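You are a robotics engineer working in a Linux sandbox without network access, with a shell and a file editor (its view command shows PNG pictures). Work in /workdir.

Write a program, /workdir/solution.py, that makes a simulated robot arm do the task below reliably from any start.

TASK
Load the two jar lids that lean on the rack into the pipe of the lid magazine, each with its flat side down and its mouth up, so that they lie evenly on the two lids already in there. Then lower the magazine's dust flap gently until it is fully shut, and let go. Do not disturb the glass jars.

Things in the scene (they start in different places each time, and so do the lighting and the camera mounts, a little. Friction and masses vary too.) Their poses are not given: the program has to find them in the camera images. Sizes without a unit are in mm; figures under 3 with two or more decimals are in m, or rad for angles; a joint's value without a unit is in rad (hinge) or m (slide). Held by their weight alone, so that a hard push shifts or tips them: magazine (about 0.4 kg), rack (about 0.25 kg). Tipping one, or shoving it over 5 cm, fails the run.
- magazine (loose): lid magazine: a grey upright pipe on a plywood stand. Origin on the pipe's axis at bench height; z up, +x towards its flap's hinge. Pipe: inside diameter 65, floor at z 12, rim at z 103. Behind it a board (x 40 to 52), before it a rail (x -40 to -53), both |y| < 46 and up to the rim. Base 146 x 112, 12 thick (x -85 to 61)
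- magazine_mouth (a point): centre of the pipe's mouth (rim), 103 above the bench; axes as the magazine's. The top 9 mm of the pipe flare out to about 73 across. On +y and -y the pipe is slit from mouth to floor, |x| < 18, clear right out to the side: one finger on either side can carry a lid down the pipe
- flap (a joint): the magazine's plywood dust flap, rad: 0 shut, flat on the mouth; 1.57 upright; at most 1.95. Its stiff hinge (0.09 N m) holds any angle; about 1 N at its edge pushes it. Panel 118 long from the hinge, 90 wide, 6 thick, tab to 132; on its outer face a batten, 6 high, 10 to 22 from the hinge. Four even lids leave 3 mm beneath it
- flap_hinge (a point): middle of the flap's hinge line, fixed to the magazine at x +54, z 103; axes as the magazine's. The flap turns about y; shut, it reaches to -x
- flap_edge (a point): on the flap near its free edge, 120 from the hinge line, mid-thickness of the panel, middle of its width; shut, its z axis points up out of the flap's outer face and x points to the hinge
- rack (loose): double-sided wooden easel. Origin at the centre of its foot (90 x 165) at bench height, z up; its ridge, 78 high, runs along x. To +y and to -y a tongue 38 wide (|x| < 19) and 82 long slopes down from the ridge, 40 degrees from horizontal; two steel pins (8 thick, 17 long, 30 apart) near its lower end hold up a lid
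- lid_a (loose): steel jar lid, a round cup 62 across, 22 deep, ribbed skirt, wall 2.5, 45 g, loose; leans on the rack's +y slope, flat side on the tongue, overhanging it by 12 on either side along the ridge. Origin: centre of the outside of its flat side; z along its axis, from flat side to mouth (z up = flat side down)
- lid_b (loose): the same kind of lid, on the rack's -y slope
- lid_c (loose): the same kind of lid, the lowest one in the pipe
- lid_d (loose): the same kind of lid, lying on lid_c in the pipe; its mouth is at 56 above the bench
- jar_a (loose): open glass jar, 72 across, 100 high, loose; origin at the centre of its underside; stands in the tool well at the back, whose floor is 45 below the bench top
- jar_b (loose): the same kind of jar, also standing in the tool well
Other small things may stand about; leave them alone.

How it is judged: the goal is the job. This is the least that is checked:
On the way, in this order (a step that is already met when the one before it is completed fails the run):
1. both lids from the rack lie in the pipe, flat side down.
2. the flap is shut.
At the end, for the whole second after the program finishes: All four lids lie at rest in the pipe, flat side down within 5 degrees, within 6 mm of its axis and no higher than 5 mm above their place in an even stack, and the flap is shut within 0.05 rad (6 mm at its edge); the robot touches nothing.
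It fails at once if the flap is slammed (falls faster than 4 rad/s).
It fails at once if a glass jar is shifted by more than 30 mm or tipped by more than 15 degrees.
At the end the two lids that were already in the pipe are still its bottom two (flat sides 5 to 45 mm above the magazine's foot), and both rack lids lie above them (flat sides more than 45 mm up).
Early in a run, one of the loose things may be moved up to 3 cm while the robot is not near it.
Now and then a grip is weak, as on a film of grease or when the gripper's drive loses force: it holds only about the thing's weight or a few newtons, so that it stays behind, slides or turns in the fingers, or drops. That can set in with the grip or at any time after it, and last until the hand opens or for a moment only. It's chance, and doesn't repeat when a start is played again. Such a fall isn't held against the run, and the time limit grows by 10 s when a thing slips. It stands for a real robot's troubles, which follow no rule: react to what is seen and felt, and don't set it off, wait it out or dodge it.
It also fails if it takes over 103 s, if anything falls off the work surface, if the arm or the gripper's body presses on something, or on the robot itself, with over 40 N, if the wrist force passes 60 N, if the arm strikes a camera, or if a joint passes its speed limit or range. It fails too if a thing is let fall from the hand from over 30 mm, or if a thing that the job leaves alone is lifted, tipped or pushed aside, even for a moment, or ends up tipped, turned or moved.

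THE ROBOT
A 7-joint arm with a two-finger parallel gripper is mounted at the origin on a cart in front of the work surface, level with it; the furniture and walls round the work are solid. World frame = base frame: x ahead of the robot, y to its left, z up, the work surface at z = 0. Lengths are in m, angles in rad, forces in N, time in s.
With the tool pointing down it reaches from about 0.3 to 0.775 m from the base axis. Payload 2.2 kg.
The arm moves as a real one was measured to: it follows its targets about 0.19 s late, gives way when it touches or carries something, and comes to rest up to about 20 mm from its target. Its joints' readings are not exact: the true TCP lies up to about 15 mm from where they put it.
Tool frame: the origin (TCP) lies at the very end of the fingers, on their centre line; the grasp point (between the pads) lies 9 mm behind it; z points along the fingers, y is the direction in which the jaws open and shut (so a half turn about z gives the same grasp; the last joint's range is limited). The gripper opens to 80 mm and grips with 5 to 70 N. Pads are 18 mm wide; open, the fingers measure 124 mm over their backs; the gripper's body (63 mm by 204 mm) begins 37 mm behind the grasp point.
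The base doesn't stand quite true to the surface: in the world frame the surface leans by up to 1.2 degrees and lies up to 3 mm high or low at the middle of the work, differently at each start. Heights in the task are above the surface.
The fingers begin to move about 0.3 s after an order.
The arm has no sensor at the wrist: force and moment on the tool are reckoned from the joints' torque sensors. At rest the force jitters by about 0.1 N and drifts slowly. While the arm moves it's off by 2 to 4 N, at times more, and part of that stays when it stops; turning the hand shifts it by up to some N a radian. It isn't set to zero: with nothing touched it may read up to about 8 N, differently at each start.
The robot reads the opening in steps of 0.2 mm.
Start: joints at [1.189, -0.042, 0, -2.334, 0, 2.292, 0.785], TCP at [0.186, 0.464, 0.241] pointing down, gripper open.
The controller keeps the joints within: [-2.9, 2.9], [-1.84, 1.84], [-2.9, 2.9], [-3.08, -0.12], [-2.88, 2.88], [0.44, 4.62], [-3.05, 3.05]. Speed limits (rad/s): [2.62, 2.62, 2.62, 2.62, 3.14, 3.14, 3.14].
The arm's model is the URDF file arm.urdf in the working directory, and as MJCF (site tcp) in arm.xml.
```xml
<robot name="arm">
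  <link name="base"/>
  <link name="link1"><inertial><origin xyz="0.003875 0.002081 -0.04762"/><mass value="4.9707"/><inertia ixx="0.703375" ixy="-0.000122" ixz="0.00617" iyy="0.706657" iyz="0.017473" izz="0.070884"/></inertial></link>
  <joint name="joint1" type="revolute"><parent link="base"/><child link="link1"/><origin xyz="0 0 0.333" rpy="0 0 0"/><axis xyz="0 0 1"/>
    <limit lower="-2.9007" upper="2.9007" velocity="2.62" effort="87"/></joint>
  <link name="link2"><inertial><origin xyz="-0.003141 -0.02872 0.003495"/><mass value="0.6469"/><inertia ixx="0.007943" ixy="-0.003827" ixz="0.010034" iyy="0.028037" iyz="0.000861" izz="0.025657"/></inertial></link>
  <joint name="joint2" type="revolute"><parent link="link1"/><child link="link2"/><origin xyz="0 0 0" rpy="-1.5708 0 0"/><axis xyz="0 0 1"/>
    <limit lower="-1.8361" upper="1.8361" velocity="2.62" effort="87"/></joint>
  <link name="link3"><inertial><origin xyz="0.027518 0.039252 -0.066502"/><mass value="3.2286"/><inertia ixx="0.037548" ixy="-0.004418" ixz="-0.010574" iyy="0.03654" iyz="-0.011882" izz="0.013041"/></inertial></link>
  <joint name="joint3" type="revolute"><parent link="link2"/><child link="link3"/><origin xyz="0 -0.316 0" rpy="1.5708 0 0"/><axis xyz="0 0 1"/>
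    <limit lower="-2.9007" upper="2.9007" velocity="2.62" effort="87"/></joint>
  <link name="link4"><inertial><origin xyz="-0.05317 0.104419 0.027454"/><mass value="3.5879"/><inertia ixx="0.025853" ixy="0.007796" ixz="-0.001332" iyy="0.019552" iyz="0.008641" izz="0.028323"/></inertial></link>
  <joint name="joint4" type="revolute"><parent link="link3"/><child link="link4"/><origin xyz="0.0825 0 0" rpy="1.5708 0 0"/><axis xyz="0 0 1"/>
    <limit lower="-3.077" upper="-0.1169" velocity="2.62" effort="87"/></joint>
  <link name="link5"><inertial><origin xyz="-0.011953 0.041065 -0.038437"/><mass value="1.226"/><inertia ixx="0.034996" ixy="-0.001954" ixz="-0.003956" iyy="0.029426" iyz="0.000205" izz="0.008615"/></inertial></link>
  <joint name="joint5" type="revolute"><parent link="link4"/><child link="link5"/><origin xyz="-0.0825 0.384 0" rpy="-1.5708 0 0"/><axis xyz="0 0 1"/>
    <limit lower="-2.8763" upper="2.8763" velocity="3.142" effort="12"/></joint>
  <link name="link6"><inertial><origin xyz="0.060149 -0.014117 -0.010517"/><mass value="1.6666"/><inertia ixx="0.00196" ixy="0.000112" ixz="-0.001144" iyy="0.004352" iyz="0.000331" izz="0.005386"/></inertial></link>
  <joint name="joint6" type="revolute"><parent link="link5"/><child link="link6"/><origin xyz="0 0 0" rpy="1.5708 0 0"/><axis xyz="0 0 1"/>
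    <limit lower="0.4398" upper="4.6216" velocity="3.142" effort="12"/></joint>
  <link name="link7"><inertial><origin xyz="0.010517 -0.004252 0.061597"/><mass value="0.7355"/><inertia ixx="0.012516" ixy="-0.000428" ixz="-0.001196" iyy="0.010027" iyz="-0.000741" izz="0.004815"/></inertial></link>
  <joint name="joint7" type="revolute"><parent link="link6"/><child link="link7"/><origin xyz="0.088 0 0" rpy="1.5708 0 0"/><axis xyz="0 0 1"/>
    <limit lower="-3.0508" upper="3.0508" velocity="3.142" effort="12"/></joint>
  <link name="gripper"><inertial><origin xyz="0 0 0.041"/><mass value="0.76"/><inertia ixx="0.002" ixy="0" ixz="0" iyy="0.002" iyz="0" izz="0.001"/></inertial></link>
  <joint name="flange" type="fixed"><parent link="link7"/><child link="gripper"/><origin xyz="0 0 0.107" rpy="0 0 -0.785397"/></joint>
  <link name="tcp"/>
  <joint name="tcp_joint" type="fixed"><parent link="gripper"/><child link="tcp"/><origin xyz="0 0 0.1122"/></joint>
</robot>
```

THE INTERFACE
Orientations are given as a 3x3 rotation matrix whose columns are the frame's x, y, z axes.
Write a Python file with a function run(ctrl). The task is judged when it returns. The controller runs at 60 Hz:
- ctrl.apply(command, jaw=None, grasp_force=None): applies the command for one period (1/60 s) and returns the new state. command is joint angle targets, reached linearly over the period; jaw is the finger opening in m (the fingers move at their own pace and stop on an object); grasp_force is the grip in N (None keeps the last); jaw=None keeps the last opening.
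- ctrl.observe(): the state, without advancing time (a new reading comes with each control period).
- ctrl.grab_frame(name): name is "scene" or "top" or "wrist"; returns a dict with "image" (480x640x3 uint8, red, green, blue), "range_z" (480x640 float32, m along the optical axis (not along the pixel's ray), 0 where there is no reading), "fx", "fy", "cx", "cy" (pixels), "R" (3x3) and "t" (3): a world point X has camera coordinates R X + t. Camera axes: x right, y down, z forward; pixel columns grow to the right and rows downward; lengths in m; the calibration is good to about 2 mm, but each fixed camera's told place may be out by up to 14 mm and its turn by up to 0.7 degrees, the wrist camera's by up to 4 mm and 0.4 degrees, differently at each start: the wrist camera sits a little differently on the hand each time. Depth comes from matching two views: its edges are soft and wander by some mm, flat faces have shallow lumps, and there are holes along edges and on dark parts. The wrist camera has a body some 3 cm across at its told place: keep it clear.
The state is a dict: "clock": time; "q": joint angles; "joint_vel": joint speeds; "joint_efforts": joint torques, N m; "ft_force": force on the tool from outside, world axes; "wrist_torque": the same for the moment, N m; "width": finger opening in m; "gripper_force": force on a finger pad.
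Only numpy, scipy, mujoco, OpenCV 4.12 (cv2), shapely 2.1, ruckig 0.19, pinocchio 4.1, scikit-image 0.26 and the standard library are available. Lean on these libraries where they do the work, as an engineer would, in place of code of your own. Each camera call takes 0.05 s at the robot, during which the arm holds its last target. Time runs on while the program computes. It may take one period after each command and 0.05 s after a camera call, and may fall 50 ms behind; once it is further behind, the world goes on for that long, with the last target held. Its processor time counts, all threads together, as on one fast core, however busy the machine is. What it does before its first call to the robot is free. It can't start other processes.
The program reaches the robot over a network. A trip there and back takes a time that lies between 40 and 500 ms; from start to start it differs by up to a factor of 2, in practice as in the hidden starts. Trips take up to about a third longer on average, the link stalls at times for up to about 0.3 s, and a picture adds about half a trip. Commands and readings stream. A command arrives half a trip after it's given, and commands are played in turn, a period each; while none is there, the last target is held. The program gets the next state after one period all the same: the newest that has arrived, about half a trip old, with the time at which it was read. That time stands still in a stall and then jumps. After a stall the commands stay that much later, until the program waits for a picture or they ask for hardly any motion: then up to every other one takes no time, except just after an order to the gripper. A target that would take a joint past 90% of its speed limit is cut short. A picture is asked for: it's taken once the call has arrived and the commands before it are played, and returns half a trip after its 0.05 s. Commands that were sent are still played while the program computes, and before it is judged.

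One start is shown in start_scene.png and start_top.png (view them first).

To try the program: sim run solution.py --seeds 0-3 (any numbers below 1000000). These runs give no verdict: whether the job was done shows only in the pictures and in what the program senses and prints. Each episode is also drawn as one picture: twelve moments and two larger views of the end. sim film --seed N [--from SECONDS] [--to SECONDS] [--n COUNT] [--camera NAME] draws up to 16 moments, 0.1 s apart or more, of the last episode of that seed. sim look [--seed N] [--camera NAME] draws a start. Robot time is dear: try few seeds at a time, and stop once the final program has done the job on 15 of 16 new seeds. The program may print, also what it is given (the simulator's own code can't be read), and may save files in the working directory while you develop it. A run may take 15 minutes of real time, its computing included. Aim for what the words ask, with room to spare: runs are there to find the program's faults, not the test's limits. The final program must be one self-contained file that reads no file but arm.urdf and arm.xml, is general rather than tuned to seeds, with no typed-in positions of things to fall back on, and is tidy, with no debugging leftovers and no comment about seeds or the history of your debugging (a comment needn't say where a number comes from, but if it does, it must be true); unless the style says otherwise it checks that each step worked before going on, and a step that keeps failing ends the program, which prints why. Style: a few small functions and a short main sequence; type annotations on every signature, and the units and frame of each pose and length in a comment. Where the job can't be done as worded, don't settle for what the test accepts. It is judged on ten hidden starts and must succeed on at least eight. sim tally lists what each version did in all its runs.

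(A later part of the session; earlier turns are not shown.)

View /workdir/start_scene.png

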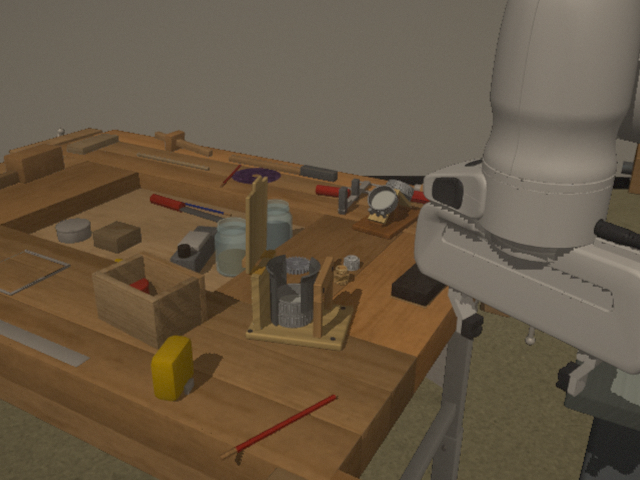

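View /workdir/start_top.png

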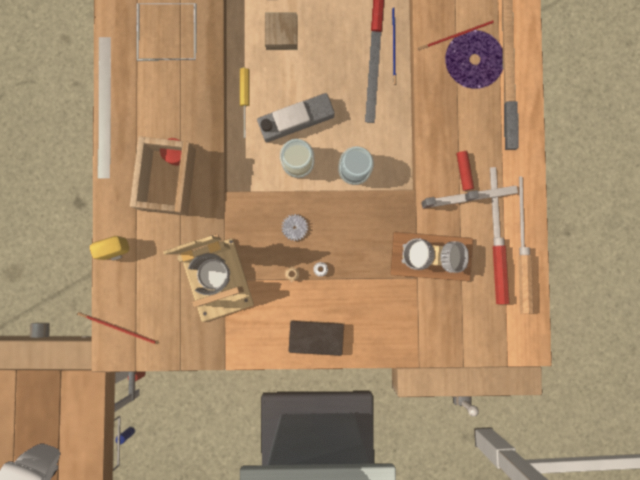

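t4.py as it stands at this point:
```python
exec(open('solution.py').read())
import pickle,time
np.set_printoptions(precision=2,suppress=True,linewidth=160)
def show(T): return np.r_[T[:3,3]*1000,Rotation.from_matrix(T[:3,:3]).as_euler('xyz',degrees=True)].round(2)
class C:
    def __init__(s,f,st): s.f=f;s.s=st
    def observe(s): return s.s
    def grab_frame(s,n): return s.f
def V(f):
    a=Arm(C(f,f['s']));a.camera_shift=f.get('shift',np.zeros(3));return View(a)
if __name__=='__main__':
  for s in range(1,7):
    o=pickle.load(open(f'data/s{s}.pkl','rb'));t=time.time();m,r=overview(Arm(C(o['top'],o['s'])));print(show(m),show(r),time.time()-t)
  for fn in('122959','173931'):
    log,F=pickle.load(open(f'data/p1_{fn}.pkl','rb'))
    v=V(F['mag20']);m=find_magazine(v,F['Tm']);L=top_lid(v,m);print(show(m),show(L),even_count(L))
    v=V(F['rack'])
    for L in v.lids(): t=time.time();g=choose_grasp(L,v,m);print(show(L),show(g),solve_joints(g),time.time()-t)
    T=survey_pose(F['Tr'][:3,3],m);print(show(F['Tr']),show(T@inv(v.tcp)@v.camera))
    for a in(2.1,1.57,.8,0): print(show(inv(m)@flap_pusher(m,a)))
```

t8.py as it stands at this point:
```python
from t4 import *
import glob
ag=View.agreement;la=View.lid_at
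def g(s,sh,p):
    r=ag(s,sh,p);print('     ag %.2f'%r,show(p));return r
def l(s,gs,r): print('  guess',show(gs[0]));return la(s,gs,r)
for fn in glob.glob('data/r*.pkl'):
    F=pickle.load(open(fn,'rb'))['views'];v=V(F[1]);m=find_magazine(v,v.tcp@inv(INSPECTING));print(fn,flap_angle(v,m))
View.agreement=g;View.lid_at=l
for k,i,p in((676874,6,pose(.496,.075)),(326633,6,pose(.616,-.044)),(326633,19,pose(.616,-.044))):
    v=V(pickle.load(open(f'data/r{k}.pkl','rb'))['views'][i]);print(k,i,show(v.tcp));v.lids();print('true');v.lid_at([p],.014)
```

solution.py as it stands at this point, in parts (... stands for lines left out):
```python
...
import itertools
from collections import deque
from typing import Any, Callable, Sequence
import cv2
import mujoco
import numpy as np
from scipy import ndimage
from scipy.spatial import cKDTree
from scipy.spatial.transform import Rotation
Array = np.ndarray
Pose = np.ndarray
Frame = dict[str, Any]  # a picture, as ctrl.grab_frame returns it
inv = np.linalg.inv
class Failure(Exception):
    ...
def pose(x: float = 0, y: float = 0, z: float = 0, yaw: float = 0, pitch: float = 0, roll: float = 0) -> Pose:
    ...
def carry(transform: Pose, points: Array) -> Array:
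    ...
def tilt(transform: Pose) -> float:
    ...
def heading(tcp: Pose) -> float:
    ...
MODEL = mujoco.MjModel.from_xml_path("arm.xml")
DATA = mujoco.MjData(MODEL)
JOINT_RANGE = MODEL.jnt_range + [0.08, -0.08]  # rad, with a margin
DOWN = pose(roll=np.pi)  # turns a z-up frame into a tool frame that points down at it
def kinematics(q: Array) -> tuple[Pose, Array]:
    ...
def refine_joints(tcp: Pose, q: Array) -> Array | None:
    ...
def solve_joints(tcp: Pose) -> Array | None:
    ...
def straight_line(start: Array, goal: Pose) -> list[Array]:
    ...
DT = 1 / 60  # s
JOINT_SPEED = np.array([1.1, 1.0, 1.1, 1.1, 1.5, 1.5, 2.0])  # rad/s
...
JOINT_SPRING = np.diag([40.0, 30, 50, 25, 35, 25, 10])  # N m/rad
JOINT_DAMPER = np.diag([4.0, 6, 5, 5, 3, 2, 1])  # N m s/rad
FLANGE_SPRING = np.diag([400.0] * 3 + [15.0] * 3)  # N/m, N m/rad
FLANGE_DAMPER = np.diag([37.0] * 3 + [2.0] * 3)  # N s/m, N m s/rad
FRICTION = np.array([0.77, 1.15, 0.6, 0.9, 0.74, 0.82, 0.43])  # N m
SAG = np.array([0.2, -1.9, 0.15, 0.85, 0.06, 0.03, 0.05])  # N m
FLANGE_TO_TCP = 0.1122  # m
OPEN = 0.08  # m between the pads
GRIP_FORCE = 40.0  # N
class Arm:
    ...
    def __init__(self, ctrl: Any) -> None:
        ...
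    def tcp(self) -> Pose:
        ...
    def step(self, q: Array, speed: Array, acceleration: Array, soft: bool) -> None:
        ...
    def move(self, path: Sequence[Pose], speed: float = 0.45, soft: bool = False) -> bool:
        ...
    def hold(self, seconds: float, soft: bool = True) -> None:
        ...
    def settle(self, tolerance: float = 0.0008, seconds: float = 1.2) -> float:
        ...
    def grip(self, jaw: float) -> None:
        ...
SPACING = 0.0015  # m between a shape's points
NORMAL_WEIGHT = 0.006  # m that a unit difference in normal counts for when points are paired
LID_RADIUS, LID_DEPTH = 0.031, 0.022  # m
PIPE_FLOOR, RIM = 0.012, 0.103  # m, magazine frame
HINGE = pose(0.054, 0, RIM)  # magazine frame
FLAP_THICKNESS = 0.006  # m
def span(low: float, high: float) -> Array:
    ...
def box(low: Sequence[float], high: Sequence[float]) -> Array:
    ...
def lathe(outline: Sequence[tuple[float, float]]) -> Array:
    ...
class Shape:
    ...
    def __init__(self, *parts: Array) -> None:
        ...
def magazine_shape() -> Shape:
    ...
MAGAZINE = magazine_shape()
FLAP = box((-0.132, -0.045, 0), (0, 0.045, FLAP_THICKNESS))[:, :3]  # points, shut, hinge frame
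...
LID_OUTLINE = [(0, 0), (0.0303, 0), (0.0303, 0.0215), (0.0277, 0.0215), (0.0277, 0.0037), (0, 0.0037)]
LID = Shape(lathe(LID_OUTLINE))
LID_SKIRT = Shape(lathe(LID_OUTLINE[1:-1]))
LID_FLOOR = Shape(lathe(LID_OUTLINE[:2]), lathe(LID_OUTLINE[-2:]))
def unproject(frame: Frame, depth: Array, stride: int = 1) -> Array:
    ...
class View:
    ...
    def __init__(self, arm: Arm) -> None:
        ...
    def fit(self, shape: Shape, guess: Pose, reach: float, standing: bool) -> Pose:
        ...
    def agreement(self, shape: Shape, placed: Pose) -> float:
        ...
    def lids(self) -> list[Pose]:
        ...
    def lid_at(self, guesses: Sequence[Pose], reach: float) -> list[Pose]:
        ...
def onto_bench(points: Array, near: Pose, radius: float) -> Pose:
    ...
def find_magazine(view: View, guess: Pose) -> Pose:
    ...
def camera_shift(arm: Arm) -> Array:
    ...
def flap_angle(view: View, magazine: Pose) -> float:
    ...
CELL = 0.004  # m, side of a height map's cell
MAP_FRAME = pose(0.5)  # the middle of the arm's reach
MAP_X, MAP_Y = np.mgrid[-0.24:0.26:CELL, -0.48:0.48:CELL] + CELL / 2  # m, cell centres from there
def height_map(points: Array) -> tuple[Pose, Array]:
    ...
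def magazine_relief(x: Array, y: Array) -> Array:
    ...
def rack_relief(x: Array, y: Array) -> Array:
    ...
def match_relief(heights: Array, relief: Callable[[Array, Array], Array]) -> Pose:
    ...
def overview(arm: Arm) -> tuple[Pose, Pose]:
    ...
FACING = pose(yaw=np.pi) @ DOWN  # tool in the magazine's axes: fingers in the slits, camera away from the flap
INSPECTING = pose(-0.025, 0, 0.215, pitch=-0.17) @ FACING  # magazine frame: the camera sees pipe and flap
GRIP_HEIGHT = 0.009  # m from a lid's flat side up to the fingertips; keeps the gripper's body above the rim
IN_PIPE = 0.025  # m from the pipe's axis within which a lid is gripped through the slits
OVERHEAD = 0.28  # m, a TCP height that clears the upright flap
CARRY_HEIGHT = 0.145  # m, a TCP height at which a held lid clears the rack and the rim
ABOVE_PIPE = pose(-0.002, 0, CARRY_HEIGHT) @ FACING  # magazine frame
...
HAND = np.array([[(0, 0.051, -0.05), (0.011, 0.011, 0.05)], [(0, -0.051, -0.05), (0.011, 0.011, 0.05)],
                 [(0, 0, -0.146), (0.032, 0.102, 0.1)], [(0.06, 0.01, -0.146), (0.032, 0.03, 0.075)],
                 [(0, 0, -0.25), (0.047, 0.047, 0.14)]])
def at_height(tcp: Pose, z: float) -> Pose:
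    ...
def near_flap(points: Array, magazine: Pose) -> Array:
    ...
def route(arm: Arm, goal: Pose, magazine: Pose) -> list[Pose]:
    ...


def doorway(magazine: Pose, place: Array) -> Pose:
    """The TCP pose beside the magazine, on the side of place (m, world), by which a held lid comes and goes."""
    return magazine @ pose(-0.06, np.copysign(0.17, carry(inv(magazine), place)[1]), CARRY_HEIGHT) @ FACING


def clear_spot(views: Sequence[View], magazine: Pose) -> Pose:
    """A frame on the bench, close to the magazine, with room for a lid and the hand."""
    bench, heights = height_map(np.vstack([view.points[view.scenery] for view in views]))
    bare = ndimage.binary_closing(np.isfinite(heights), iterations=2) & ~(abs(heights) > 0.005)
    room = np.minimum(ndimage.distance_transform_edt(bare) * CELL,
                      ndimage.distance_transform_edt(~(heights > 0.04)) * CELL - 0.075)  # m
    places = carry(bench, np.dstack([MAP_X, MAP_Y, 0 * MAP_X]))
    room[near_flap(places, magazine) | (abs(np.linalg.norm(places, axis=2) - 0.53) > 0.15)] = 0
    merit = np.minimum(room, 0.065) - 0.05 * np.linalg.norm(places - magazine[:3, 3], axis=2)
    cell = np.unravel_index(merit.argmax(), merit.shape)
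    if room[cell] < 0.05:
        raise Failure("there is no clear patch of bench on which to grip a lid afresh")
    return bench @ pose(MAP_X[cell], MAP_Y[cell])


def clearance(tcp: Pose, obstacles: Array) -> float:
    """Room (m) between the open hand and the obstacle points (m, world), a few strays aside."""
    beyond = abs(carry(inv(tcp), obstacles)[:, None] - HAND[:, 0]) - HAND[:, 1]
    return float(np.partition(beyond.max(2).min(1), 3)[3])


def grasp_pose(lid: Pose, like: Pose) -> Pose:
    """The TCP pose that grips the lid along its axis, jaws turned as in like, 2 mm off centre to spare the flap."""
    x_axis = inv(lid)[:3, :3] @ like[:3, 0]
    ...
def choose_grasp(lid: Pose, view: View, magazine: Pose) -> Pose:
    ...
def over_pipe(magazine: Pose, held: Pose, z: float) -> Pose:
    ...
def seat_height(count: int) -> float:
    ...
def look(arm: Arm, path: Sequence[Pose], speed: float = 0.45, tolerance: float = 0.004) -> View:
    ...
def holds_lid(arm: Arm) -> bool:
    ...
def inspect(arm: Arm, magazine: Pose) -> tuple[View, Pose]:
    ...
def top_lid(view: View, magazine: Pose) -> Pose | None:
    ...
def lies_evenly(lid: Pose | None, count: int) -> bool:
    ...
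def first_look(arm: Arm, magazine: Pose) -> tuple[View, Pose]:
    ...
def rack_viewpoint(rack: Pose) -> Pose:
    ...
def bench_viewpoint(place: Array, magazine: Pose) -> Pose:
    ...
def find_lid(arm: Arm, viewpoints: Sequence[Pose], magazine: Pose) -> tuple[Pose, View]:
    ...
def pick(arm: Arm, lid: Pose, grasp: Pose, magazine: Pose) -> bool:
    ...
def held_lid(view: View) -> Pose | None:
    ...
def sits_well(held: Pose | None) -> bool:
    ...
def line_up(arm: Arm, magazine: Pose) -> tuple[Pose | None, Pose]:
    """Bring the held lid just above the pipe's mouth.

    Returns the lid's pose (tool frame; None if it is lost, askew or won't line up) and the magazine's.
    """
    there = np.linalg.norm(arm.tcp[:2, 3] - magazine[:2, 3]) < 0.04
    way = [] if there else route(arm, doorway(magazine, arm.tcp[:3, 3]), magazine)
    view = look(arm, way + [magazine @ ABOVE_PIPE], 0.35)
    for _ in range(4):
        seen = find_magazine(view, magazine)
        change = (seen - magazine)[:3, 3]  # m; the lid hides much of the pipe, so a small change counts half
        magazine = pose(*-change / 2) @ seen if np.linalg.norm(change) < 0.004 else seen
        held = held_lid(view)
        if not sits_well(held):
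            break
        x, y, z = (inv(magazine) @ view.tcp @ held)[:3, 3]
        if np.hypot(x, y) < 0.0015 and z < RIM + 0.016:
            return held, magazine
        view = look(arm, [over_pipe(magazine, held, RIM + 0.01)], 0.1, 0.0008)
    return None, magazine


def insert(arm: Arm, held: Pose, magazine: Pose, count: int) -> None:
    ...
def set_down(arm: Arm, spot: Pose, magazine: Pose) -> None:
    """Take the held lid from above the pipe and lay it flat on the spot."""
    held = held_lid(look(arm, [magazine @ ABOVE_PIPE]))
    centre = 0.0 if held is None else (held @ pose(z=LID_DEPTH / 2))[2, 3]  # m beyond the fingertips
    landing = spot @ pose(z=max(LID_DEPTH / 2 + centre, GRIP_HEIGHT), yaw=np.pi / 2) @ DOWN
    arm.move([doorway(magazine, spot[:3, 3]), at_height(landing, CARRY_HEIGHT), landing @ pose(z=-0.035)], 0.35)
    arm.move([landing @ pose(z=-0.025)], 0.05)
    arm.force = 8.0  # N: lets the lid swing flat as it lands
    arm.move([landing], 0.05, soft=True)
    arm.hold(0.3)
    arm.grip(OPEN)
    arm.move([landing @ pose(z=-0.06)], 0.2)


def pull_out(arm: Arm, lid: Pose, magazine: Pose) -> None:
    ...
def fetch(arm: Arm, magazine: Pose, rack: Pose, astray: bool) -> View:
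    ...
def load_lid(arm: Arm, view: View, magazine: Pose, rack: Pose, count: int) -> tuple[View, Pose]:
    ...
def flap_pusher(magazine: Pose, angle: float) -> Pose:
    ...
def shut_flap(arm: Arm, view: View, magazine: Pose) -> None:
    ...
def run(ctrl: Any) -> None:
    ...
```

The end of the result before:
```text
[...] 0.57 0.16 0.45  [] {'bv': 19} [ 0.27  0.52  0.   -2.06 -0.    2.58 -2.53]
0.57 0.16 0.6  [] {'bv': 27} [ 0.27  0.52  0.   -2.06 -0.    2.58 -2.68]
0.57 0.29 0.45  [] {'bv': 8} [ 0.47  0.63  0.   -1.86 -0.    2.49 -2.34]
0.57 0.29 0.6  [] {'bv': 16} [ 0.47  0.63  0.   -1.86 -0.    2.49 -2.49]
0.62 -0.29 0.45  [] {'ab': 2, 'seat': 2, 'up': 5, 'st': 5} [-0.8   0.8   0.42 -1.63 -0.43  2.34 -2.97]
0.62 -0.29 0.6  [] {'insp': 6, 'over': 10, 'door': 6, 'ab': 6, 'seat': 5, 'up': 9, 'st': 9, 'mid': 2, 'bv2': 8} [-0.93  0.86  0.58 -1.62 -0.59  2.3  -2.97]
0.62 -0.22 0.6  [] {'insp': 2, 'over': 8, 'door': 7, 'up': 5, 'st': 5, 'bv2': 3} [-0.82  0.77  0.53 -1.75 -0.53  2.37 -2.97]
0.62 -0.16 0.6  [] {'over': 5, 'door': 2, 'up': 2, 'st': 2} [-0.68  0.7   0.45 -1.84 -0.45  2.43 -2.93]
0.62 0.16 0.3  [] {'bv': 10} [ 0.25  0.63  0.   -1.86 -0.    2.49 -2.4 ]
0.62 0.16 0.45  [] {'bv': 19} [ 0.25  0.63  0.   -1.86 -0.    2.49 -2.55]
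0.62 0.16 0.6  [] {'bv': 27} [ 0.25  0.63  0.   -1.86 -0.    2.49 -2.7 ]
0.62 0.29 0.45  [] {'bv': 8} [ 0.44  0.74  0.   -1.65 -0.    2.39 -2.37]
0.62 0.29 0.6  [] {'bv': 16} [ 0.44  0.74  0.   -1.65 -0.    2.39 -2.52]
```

```bash
cd /workdir; cat solution.py devtail.py > dev.py; cat dev.py - > dev_turn.py <<'E'
_gp=grasp_pose;_pk=pick;_n=[0]
def pick(arm,lid,grasp,magazine):
    _n[0]+=1
    if _n[0]==1: globals()['grasp_pose']=lambda l,k:_gp(l,k)@pose(z=-.004,pitch=.4*np.sign(magazine[1,3]))@pose(z=.004)
    r=_pk(arm,lid,grasp,magazine);globals()['grasp_pose']=_gp;return r
E
sim run dev.py --seeds 28 > out.txt; sim run dev_turn.py --seeds 22-23 >> out.txt; grep -vE "camera_shift|drawn|printed" out.txt | head -150
```

```text
seed 28: ran (56.06 s, 1.93 s of it while the program computed)
  peaks (forces smoothed over 0.04 s; joint_speed as a share of its limit): {'wrist_N': 7.5, 'joint_speed': 0.65}
    0.5 overview ([ 494.  -214.     5.     0.9   24. ] [574.  258.    8.7   0.9 -18. ]) 
    3.5 find_magazine [ 493.3 -233.     2.3    0.4   24.7] v1 0.90
    3.6 top_lid [ -0.5  -0.8  34.1   0.5 -14.2] 
    6.5 find_lid ([571.9 204.8  57.9  40.9 -11.1] v2) 
    6.6 choose_grasp [570.1 200.8  66.  139.1  72.1] [ 0.28  0.53  0.   -2.1   1.55  2.61 -1.58]
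    10.4 grip None gf 40.0 err [ 0.51  0.02 -0.2 ] F [-3.31 -1.07  1.44]
    12.4 pick True 
    16.2 find_magazine [ 493.5 -232.1   -0.5    0.5   24.8] v4 0.87
    16.2 held_lid [ -1.1   0.3   8.6 179.9  16. ] 
    18.7 find_magazine [ 493.4 -232.3   -1.     0.4   24.3] v5 0.88
    18.8 held_lid [ -1.4   0.5   8.8 179.9   0.6] 
    21.5 grip None gf 0.0 err [ 1.41 -0.43  0.51] F [-2.98  1.9   2.11]
    24.4 find_magazine [ 494.2 -233.2    2.2    0.4   24.8] v6 0.88
    24.5 top_lid [ 0.1 -1.5 56.1  0.7  3.5] 
    Lid 3 lies 1.5 mm off the pipe's axis, 56.1 mm up, tilted 0.7 degrees.
    27.4 find_lid ([591.7 259.2  57.9  39.8  -1.9] v7) 
    27.5 choose_grasp [ 592.3  263.6   66.   140.2 -142. ] [ 0.55  1.02  0.   -1.14 -0.41  1.58 -2.45]
    32.2 grip None gf 40.0 err [ 0.4   0.06 -0.34] F [-1.42  4.35  2.02]
    34.2 pick True 
    37.9 find_magazine [ 494.1 -231.9   -0.5    0.5   25.1] v9 0.85
    37.9 held_lid [ -1.3   0.2   8.9 179.8   4.8] 
    40.4 find_magazine [ 493.8 -231.4   -1.1    0.4   24.7] v10 0.85
    40.4 held_lid [ -1.6   0.5   9.1 179.8  -1. ] 
    42.8 grip None gf 0.0 err [1.08 0.17 0.52] F [-2.07  1.04  2.97]
    45.6 find_magazine [ 494.2 -233.4    2.2    0.4   24.6] v11 0.88
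    45.6 top_lid [ 0.9 -0.2 78.   0.3 -1.8] 
    Lid 4 lies 0.9 mm off the pipe's axis, 78.0 mm up, tilted 0.3 degrees.
    45.6 flap_angle 1.6347 
    54.6 flap_angle 0.0095 
    The flap is shut: 0.010 rad.
    saved 1368399
1 run
seed 22: ran (16.82 s, 0.88 s of it while the program computed)
  peaks (forces smoothed over 0.04 s; joint_speed as a share of its limit): {'wrist_N': 3.67, 'joint_speed': 0.65}
    0.6 overview ([526.  186.    1.4   0.2  18. ] [ 534.  -178.     2.     0.2    6. ]) 
    3.6 find_magazine [533.  179.5  -0.4   0.5  18.4] v1 0.90
    3.7 top_lid [-1.1  1.  34.4  1.3 -1.5] 
    6.7 find_lid ([ 533.8 -152.9   53.9   41.1    0.8] v2) 
    6.8 choose_grasp [ 532.9 -145.6   59.4  138.9  103.6] [-0.12  0.49  0.   -2.18 -1.24  2.39 -0.04]
    11.3 grip None gf 39.9 err [ 0.14 -0.17  0.12] F [ 0.88 -2.85 -0.76]
    12.8 pick True 
    15.2 find_magazine [533.3 178.   -0.8   0.7  18.5] v4 0.88
    15.2 held_lid [ -7.3   0.7   7.5 156.8   2.5] 
    The lid has shifted in the fingers or won't go in; setting it down to grip it afresh.
    Stopped: there is no clear patch of bench on which to grip a lid afresh.
    saved 252181
seed 23: ran (16.71 s, 1.02 s of it while the program computed)
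  peaks (forces smoothed over 0.04 s; joint_speed as a share of its limit): {'wrist_N': 2.98, 'joint_speed': 0.65}
    0.5 overview ([ 554.  -194.     9.     0.6  -18. ] [566.  214.    5.4   0.6 -18. ]) 
    3.4 find_magazine [ 557.8 -191.7    5.2    1.3  -17.3] v1 0.89
    3.5 top_lid [-0.2  0.7 34.3  0.6 -1.3] 
    6.0 find_lid ([558.  184.3  54.7  39.6  -5.3] v2) 
    6.2 choose_grasp [556.8 180.3  62.9 140.4  69. ] [ 0.24  0.51  0.   -2.15  1.45  2.57 -1.5 ]
    10.9 grip None gf 40.0 err [-0.23 -0.67 -0.13] F [-2.97  1.39  1.47]
    12.3 pick True 
    15.1 find_magazine [ 557.1 -191.4    4.9    1.4  -17.1] v4 0.85
    15.1 held_lid [  5.7   0.7   7.9 156.8  -4.3] 
    The lid has shifted in the fingers or won't go in; setting it down to grip it afresh.
    Stopped: there is no clear patch of bench on which to grip a lid afresh.
    saved 1667668
2 run
```

```bash
cd /workdir; cat > t11.py <<'E'
from t4 import *
ims=[]
for k in(252181,1667668,1368399,1541582):
    F=pickle.load(open(f'data/r{k}.pkl','rb'))['views'];views=[V(F[1]),V(F[2])];magazine=find_magazine(views[0],views[0].tcp@inv(INSPECTING))
    bench, heights = height_map(np.vstack([view.points[view.scenery] for view in views]))
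    bare = ndimage.binary_closing(np.isfinite(heights), iterations=2) & ~(abs(heights) > 0.005)
    room = np.minimum(ndimage.distance_transform_edt(bare) * CELL,ndimage.distance_transform_edt(~(heights > 0.04)) * CELL - 0.075)
    places = carry(bench, np.dstack([MAP_X, MAP_Y, 0 * MAP_X]));nf=near_flap(places, magazine)
    a=cv2.applyColorMap(np.clip((np.nan_to_num(heights)+.01)/.03*255,0,255).astype(np.uint8),cv2.COLORMAP_JET);a[np.isnan(heights)]=0
    b=cv2.applyColorMap(np.clip(room/.07*255,0,255).astype(np.uint8),cv2.COLORMAP_JET);b[nf]//=2
    ims.append(cv2.resize(np.hstack([a,b])[::-1],None,fx=3,fy=3,interpolation=0))
    try: print(show(clear_spot(views,magazine)))
    except Failure as e: print(e)
cv2.imwrite('m.png',np.vstack(ims))
E
python3 t11.py
```

View /workdir/m.png

```text
there is no clear patch of bench on which to grip a lid afresh
there is no clear patch of bench on which to grip a lid afresh
there is no clear patch of bench on which to grip a lid afresh
there is no clear patch of bench on which to grip a lid afresh
```

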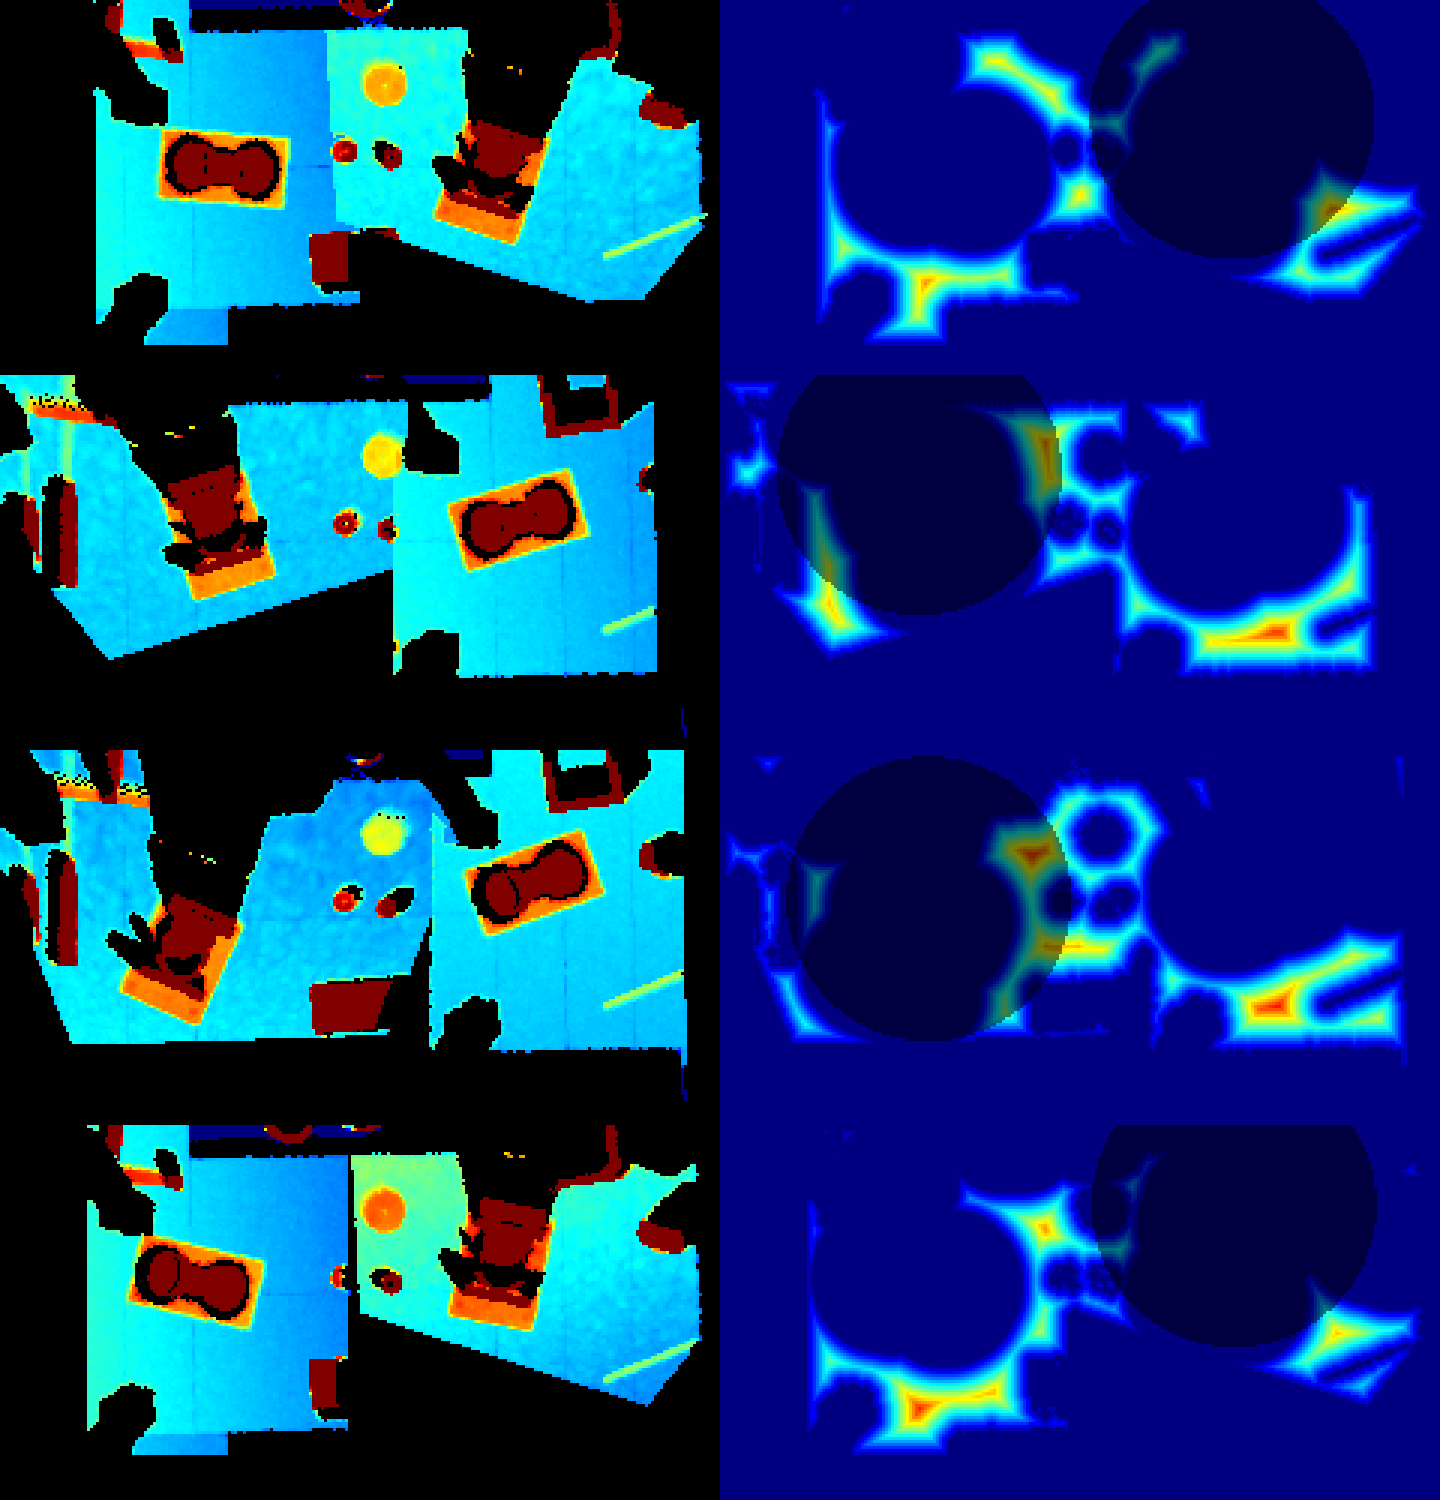

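```bash
cd /workdir; python3 - <<'E'
s=open('solution.py').read()
def rep(a,b):
    global s
    assert a in s,a
    s=s.replace(a,b)
a=s.index("def clear_spot(");b=s.index("def clearance(")
s=s[:a]+'''def clear_spot(views: Sequence[View], magazine: Pose) -> Pose:
    """A frame on the bench, close to the magazine, with room for a lid and for the hand with its jaws along x."""
    benches, maps = zip(*[height_map(view.points[view.scenery]) for view in views])
    heights = np.fmax.reduce(maps)
    uneven = ~ndimage.binary_closing(np.isfinite(heights), iterations=2) | (abs(heights) > 0.005)
    x, y = abs(np.mgrid[-29:30, -29:30] * CELL)  # m from the TCP
    blocked = (ndimage.binary_dilation(uneven, (np.hypot(x, y) < LID_RADIUS) | ((x < 0.054) & (y < 0.011)))
               | ndimage.binary_dilation(heights > 0.04, (x < 0.11) & (y < 0.045)))
    places = carry(benches[-1], np.dstack([MAP_X, MAP_Y, 0 * MAP_X]))  # m, world
    room = ndimage.distance_transform_edt(~blocked) * CELL  # m
    usable = (room > 0.006) & ~near_flap(places, magazine) & (abs(np.linalg.norm(places, axis=2) - 0.54) < 0.16)
    if not usable.any():
        raise Failure("there is no clear patch of bench on which to grip a lid afresh")
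    merit = np.minimum(room, 0.02) - 0.04 * np.linalg.norm(places - magazine[:3, 3], axis=2)
    cell = np.unravel_index(np.where(usable, merit, -np.inf).argmax(), merit.shape)
    return benches[-1] @ pose(MAP_X[cell], MAP_Y[cell])


'''+s[b:]
rep('''    held = held_lid(look(arm, [magazine @ ABOVE_PIPE]))
    centre = 0.0 if held is None else (held @ pose(z=LID_DEPTH / 2))[2, 3]  # m beyond the fingertips
    landing = spot @ pose(z=max(LID_DEPTH / 2 + centre, GRIP_HEIGHT), yaw=np.pi / 2) @ DOWN
    arm.move([doorway(magazine, spot[:3, 3]), at_height(landing, CARRY_HEIGHT), landing @ pose(z=-0.035)], 0.35)
    arm.move([landing @ pose(z=-0.025)], 0.05)
''','''    held = held_lid(look(arm, [magazine @ ABOVE_PIPE]))
    centre = 0.0 if held is None else (held @ pose(z=LID_DEPTH / 2))[2, 3]  # m beyond the fingertips
    landing = spot @ pose(z=max(LID_DEPTH / 2 + centre, GRIP_HEIGHT), yaw=np.pi / 2) @ DOWN
    arm.move([doorway(magazine, spot[:3, 3]), at_height(landing, CARRY_HEIGHT)], 0.35)
    arm.move([landing @ pose(z=-0.028)], 0.2)
''')
rep('''        change = (seen - magazine)[:3, 3]  # m; the lid hides much of the pipe, so a small change counts half
''','''        change = (seen - magazine)[:2, 3]  # m; the lid hides much of the pipe, so a small change counts half
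''')
open('solution.py','w').write(s)
E
cat > t11.py <<'E'
from t4 import *
import glob
for k in glob.glob('data/r*.pkl'):
    F=pickle.load(open(k,'rb'))['views']
    try:
        views=[V(F[1]),V(F[2])];magazine=find_magazine(views[0],views[0].tcp@inv(INSPECTING));t=time.time()
        print(k,show(magazine)[[0,1,5]],show(clear_spot(views,magazine))[:3],'%.2f'%(time.time()-t))
    except Failure as e: print(k,e)
E
python3 t11.py
```

```text
data/r3650713.pkl [ 551.62 -230.26  -19.65] [526.01 -89.99   8.47] 0.15
data/r1073921.pkl [506.14 182.36 -20.66] [517.99 -74.    -7.05] 0.12
data/r321857.pkl [549.97 238.8   -6.03] [461.97 129.99  -2.09] 0.12
data/r1368399.pkl [ 493.3  -232.94   24.74] [ 434.   -358.      2.28] 0.11
data/r1972917.pkl [585.17 231.52 -29.56] [470.   130.     0.23] 0.13
data/r1441010.pkl [ 507.58 -183.15  -22.36] [ 397.95 -285.97    0.25] 0.16
data/r1441039.pkl [ 540.86 -249.48   18.83] [ 446.01 -130.      7.12] 0.11
data/r140653.pkl [ 551.47 -201.24  -26.85] [ 442.02 -309.99   -1.62] 0.11
data/r90045.pkl [ 551.63 -201.28  -26.88] [ 442.02 -309.99   -1.54] 0.11
data/r12569.pkl [ 551.59 -201.08  -26.73] [ 442.02 -309.99   -1.57] 0.11
data/r676874.pkl [579.4  227.19 -27.5 ] [466.   126.    -2.62] 0.15
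data/r486485.pkl [561.33 234.94  17.43] [641.99 -50.    -1.3 ] 0.15
data/r1067527.pkl [506.15 182.46 -20.82] [517.99 -70.    -7.08] 0.11
data/r326633.pkl [ 589.85 -211.06  -10.55] [ 506.03 -333.99    8.94] 0.11
data/r2605651.pkl [523.2  238.83 -23.48] [521.99 -93.97  -0.8 ] 0.11
data/r510348.pkl [ 577.63 -229.22   -8.46] [538.   -86.     4.44] 0.18
data/r1541582.pkl [580.13 190.48  11.63] [486.01 297.94  -8.48] 0.16
data/r365785.pkl [550.   238.89  -6.01] [461.97 129.99  -2.1 ] 0.11
data/r252181.pkl [532.99 179.51  18.37] [429.96 281.97  -5.92] 0.11
data/r1667668.pkl [ 557.77 -191.73  -17.27] [ 461.92 -305.92   10.52] 0.17
data/r613977.pkl [583.08 185.06  22.81] [641.99 -45.99  -2.34] 0.16
data/r185091.pkl [ 551.4  -201.41  -26.9 ] [ 442.02 -309.99   -1.58] 0.11
data/r428951.pkl [549.93 238.71  -6.04] [461.97 129.99  -2.12] 0.11
```

```bash
cd /workdir; python3 - <<'E'
s=open('solution.py').read()
a='''    blocked = (ndimage.binary_dilation(uneven, (np.hypot(x, y) < LID_RADIUS) | ((x < 0.054) & (y < 0.011)))
               | ndimage.binary_dilation(heights > 0.04, (x < 0.11) & (y < 0.045)))
'''
assert a in s
s=s.replace(a,'''    blocked = ndimage.binary_dilation(uneven, (np.hypot(x, y) < LID_RADIUS) | ((x < 0.054) & (y < 0.011)))  # fingers
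    blocked |= ndimage.binary_dilation(heights > 0.04, (x < 0.11) & (y < 0.045))  # gripper's body
    blocked |= ndimage.binary_dilation(heights > 0.065, (x < 0.045) & (y < 0.105))  # camera
''')
open('solution.py','w').write(s)
E
python3 t11.py | cut -c1-90; sed -n '/^_gp=/,$p' dev_turn.py > turntail.py; cat solution.py devtail.py turntail.py > dev_turn.py; sim run dev_turn.py --seeds 22-23 > out.txt; grep -vE "camera_shift|drawn|printed" out.txt | head -150
```

```text
data/r3650713.pkl [ 551.62 -230.26  -19.65] [606.   -65.99   7.44] 0.19
data/r1073921.pkl [506.14 182.36 -20.66] [609.98 -74.    -5.87] 0.19
data/r321857.pkl [549.97 238.8   -6.03] [641.98 -49.99  -3.29] 0.19
data/r1368399.pkl [ 493.3  -232.94   24.74] [430.02 278.     1.15] 0.18
data/r1972917.pkl [585.17 231.52 -29.56] [625.99 -58.    -1.17] 0.21
data/r1441010.pkl [ 507.58 -183.15  -22.36] [ 425.94 -329.97    1.28] 0.20
data/r1441039.pkl [ 540.86 -249.48   18.83] [ 462.01 -106.      6.86] 0.25
data/r140653.pkl [ 551.47 -201.24  -26.85] [638.   -46.     1.78] 0.21
data/r90045.pkl [ 551.63 -201.28  -26.88] [638.  -46.    1.8] 0.25
data/r12569.pkl [ 551.59 -201.08  -26.73] [638.   -42.     1.82] 0.25
data/r676874.pkl [579.4  227.19 -27.5 ] [590.  -74.   -4.3] 0.20
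data/r486485.pkl [561.33 234.94  17.43] [641.99 -50.    -1.3 ] 0.20
data/r1067527.pkl [506.15 182.46 -20.82] [621.98 -58.    -5.85] 0.19
data/r326633.pkl [ 589.85 -211.06  -10.55] [633.99 -34.     5.27] 0.19
data/r2605651.pkl [523.2  238.83 -23.48] [625.99 -93.97  -0.26] 0.20
data/r510348.pkl [ 577.63 -229.22   -8.46] [634.   -50.     3.99] 0.19
data/r1541582.pkl [580.13 190.48  11.63] [514.   -61.99  -1.36] 0.19
data/r365785.pkl [550.   238.89  -6.01] [649.98 -46.    -3.53] 0.18
data/r252181.pkl [532.99 179.51  18.37] [626.   -57.99  -2.7 ] 0.20
data/r1667668.pkl [ 557.77 -191.73  -17.27] [ 461.91 -337.91   11.26] 0.18
data/r613977.pkl [583.08 185.06  22.81] [645.99 -45.99  -2.41] 0.18
data/r185091.pkl [ 551.4  -201.41  -26.9 ] [638.   -46.     1.78] 0.18
data/r428951.pkl [549.93 238.71  -6.04] [641.98 -49.99  -3.3 ] 0.20
seed 22: ran (66.08 s, 2.59 s of it while the program computed)
  peaks (forces smoothed over 0.04 s; joint_speed as a share of its limit): {'wrist_N': 5.47, 'joint_speed': 0.65}
    0.6 overview ([526.  186.    1.4   0.2  18. ] [ 534.  -178.     2.     0.2    6. ]) 
    3.6 find_magazine [533.  179.7  -0.4   0.5  18.6] v1 0.90
    3.7 top_lid [-1.1  1.3 34.4  1.7 -4.5] 
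    6.7 find_lid ([ 533.9 -152.9   53.9   41.6    1.6] v2) 
    6.8 choose_grasp [ 532.9 -145.5   59.3  138.4  103.6] [-0.12  0.49  0.   -2.18 -1.25  2.39 -0.03]
    11.3 grip None gf 39.9 err [ 0.13 -0.22  0.13] F [ 0.58 -2.76 -0.85]
    12.7 pick True 
    15.1 find_magazine [533.4 177.5  -0.7   0.7  18.5] v4 0.87
    15.1 held_lid [ -7.3   0.7   7.5 156.9   0.5] 
    The lid has shifted in the fingers or won't go in; setting it down to grip it afresh.
    15.4 clear_spot [626.  -58.   -2.7   1.   -0. ] 
    16.5 held_lid [ -7.4   0.7   7.5 156.8  -1.8] 
    21.9 grip None gf 0.0 err [1.38 0.74 4.77] F [ 1.23 -1.85 -3.91]
    22.8 set_down None 
    25.5 find_lid ([628.9 -59.2  -0.3   1.   -1.9] v6) 
    25.6 choose_grasp [ 627.1  -59.7    8.8  179.  -160. ] [-0.09  0.73  0.   -1.87 -0.03  2.6  -2.77]
    29.5 grip None gf 39.9 err [0.35 0.32 0.58] F [ 3.01 -2.04 -2.62]
    31.0 pick True 
    33.0 find_magazine [533.5 177.6  -0.7   0.7  18.4] v8 0.88
    33.0 held_lid [ -1.7   0.8   9.6 179.9   2.8] 
    34.4 find_magazine [533.3 178.1  -0.8   0.7  18.2] v9 0.88
    34.4 held_lid [ -1.7   0.8   9.6 179.9  -1.9] 
    37.3 grip None gf 0.0 err [-0.02  1.35  1.07] F [ 2.35 -1.   -4.84]
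    39.8 find_magazine [533.1 179.6  -0.4   0.5  18.2] v10 0.88
    39.8 top_lid [ 0.6  0.6 56.2  0.6 -2.4] 
    Lid 3 lies 0.8 mm off the pipe's axis, 56.2 mm up, tilted 0.6 degrees.
    42.7 find_lid ([ 538.8 -210.4   54.6   39.6    3. ] v11) 
    42.8 choose_grasp [ 539.4 -214.6   62.8  140.4   86.7] [-0.55  0.72  0.   -1.72  0.58  1.92 -1.65]
    46.6 grip None gf 40.0 err [ 0.29 -0.48  0.43] F [-2.23 -1.92 -2.11]
    48.2 pick True 
    50.6 find_magazine [533.5 178.   -0.8   0.7  18.3] v13 0.86
    50.6 held_lid [ -1.2   0.9   9.5 179.9   3. ] 
    52.0 find_magazine [533.4 177.9  -0.8   0.7  18.4] v14 0.87
    52.0 held_lid [ -1.4   0.9   9.5 179.9 -16.3] 
    54.4 grip None gf 0.0 err [-0.18  1.17  1.1 ] F [ 2.96 -0.94 -1.83]
    56.8 find_magazine [533.2 179.3  -0.4   0.5  18.4] v15 0.87
    56.8 top_lid [ 0.6  0.6 78.2  0.2  1. ] 
    Lid 4 lies 0.9 mm off the pipe's axis, 78.2 mm up, tilted 0.2 degrees.
    56.8 flap_angle 1.5710 
    64.6 flap_angle 0.0011 
    The flap is shut: 0.001 rad.
    saved 184270
seed 23: ran (64.62 s, 2.81 s of it while the program computed)
  peaks (forces smoothed over 0.04 s; joint_speed as a share of its limit): {'wrist_N': 4.65, 'joint_speed': 0.66}
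    0.6 overview ([ 554.  -194.     9.     0.6  -18. ] [566.  214.    5.4   0.6 -18. ]) 
    3.5 find_magazine [ 557.8 -191.7    5.2    1.3  -17.5] v1 0.90
    3.5 top_lid [-0.5  1.1 34.4  1.3  1.4] 
    6.0 find_lid ([557.9 184.4  54.7  39.4  -1.7] v2) 
    6.1 choose_grasp [556.7 180.4  62.9 140.6  68.9] [ 0.24  0.51  0.   -2.14  1.44  2.57 -1.49]
    10.8 grip None gf 40.0 err [-0.24 -0.64 -0.17] F [-3.53  1.23  1.96]
    12.2 pick True 
    15.0 find_magazine [ 556.7 -192.6    4.9    1.4  -17.2] v4 0.88
    15.0 held_lid [  5.7   0.7   7.9 156.8  -2.6] 
    The lid has shifted in the fingers or won't go in; setting it down to grip it afresh.
    15.4 clear_spot [ 461.9 -337.9   11.3    1.5   -0. ] 
    16.6 held_lid [  5.6   0.7   7.9 156.8  -0.5] 
    21.6 grip None gf 0.0 err [3.11 0.36 2.83] F [-4.52  2.8   1.72]
    22.5 set_down None 
    24.5 find_lid ([ 467.7 -335.5    6.4    0.9   -1.2] v6) 
    24.5 choose_grasp [ 466.4 -333.8   15.3  179.1  130. ] [-0.62  0.6   0.   -2.11 -0.03  2.72 -2.08]
    28.1 grip None gf 40.0 err [ 0.31 -0.09 -0.2 ] F [-7.14  5.9  -0.2 ]
    29.6 pick True 
    31.4 find_magazine [ 556.8 -192.2    4.9    1.4  -17.2] v8 0.86
    31.5 held_lid [ -1.2   0.5   8.7 180.    4.9] 
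    32.7 find_magazine [ 556.4 -192.7    4.9    1.5  -17.4] v9 0.88
    32.7 held_lid [ -1.3   0.8   8.7 179.9   6.5] 
    35.6 grip None gf 0.0 err [1.01 1.43 1.28] F [-9.58  5.09 -0.39]
    37.9 find_magazine [ 558.  -191.5    5.3    1.3  -17.4] v10 0.89
    38.0 top_lid [ 0.9  0.6 56.3  0.4 -2.6] 
    Lid 3 lies 1.1 mm off the pipe's axis, 56.3 mm up, tilted 0.4 degrees.
    41.0 find_lid ([574.5 239.9  53.2  40.5  -5.9] v11) 
    41.1 choose_grasp [ 575.2  244.3   61.3  139.5 -129. ] [ 0.55  0.92  0.   -1.34 -0.45  1.68 -2.6 ]
    45.3 grip None gf 40.0 err [ 0.42  0.25 -0.8 ] F [-12.25  -2.58   1.76]
    47.1 pick True 
    49.3 find_magazine [ 556.7 -192.5    4.9    1.4  -17.3] v13 0.87
    49.3 held_lid [ -1.    0.6   8.6 179.8  -1.8] 
    50.6 find_magazine [ 556.5 -192.6    4.9    1.5  -17.3] v14 0.87
    50.6 held_lid [ -1.    0.6   8.7 179.8  -8.5] 
    52.8 grip None gf 0.0 err [0.68 1.33 1.32] F [-11.22   3.74  -0.15]
    55.0 find_magazine [ 558.  -191.6    5.3    1.3  -17.4] v15 0.88
    55.0 top_lid [ 0.8  0.8 78.3  0.4 -1. ] 
    Lid 4 lies 1.1 mm off the pipe's axis, 78.3 mm up, tilted 0.4 degrees.
    55.0 flap_angle 1.7567 
    63.2 flap_angle 0.0041 
    The flap is shut: 0.004 rad.
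    saved 1820786
2 run
```

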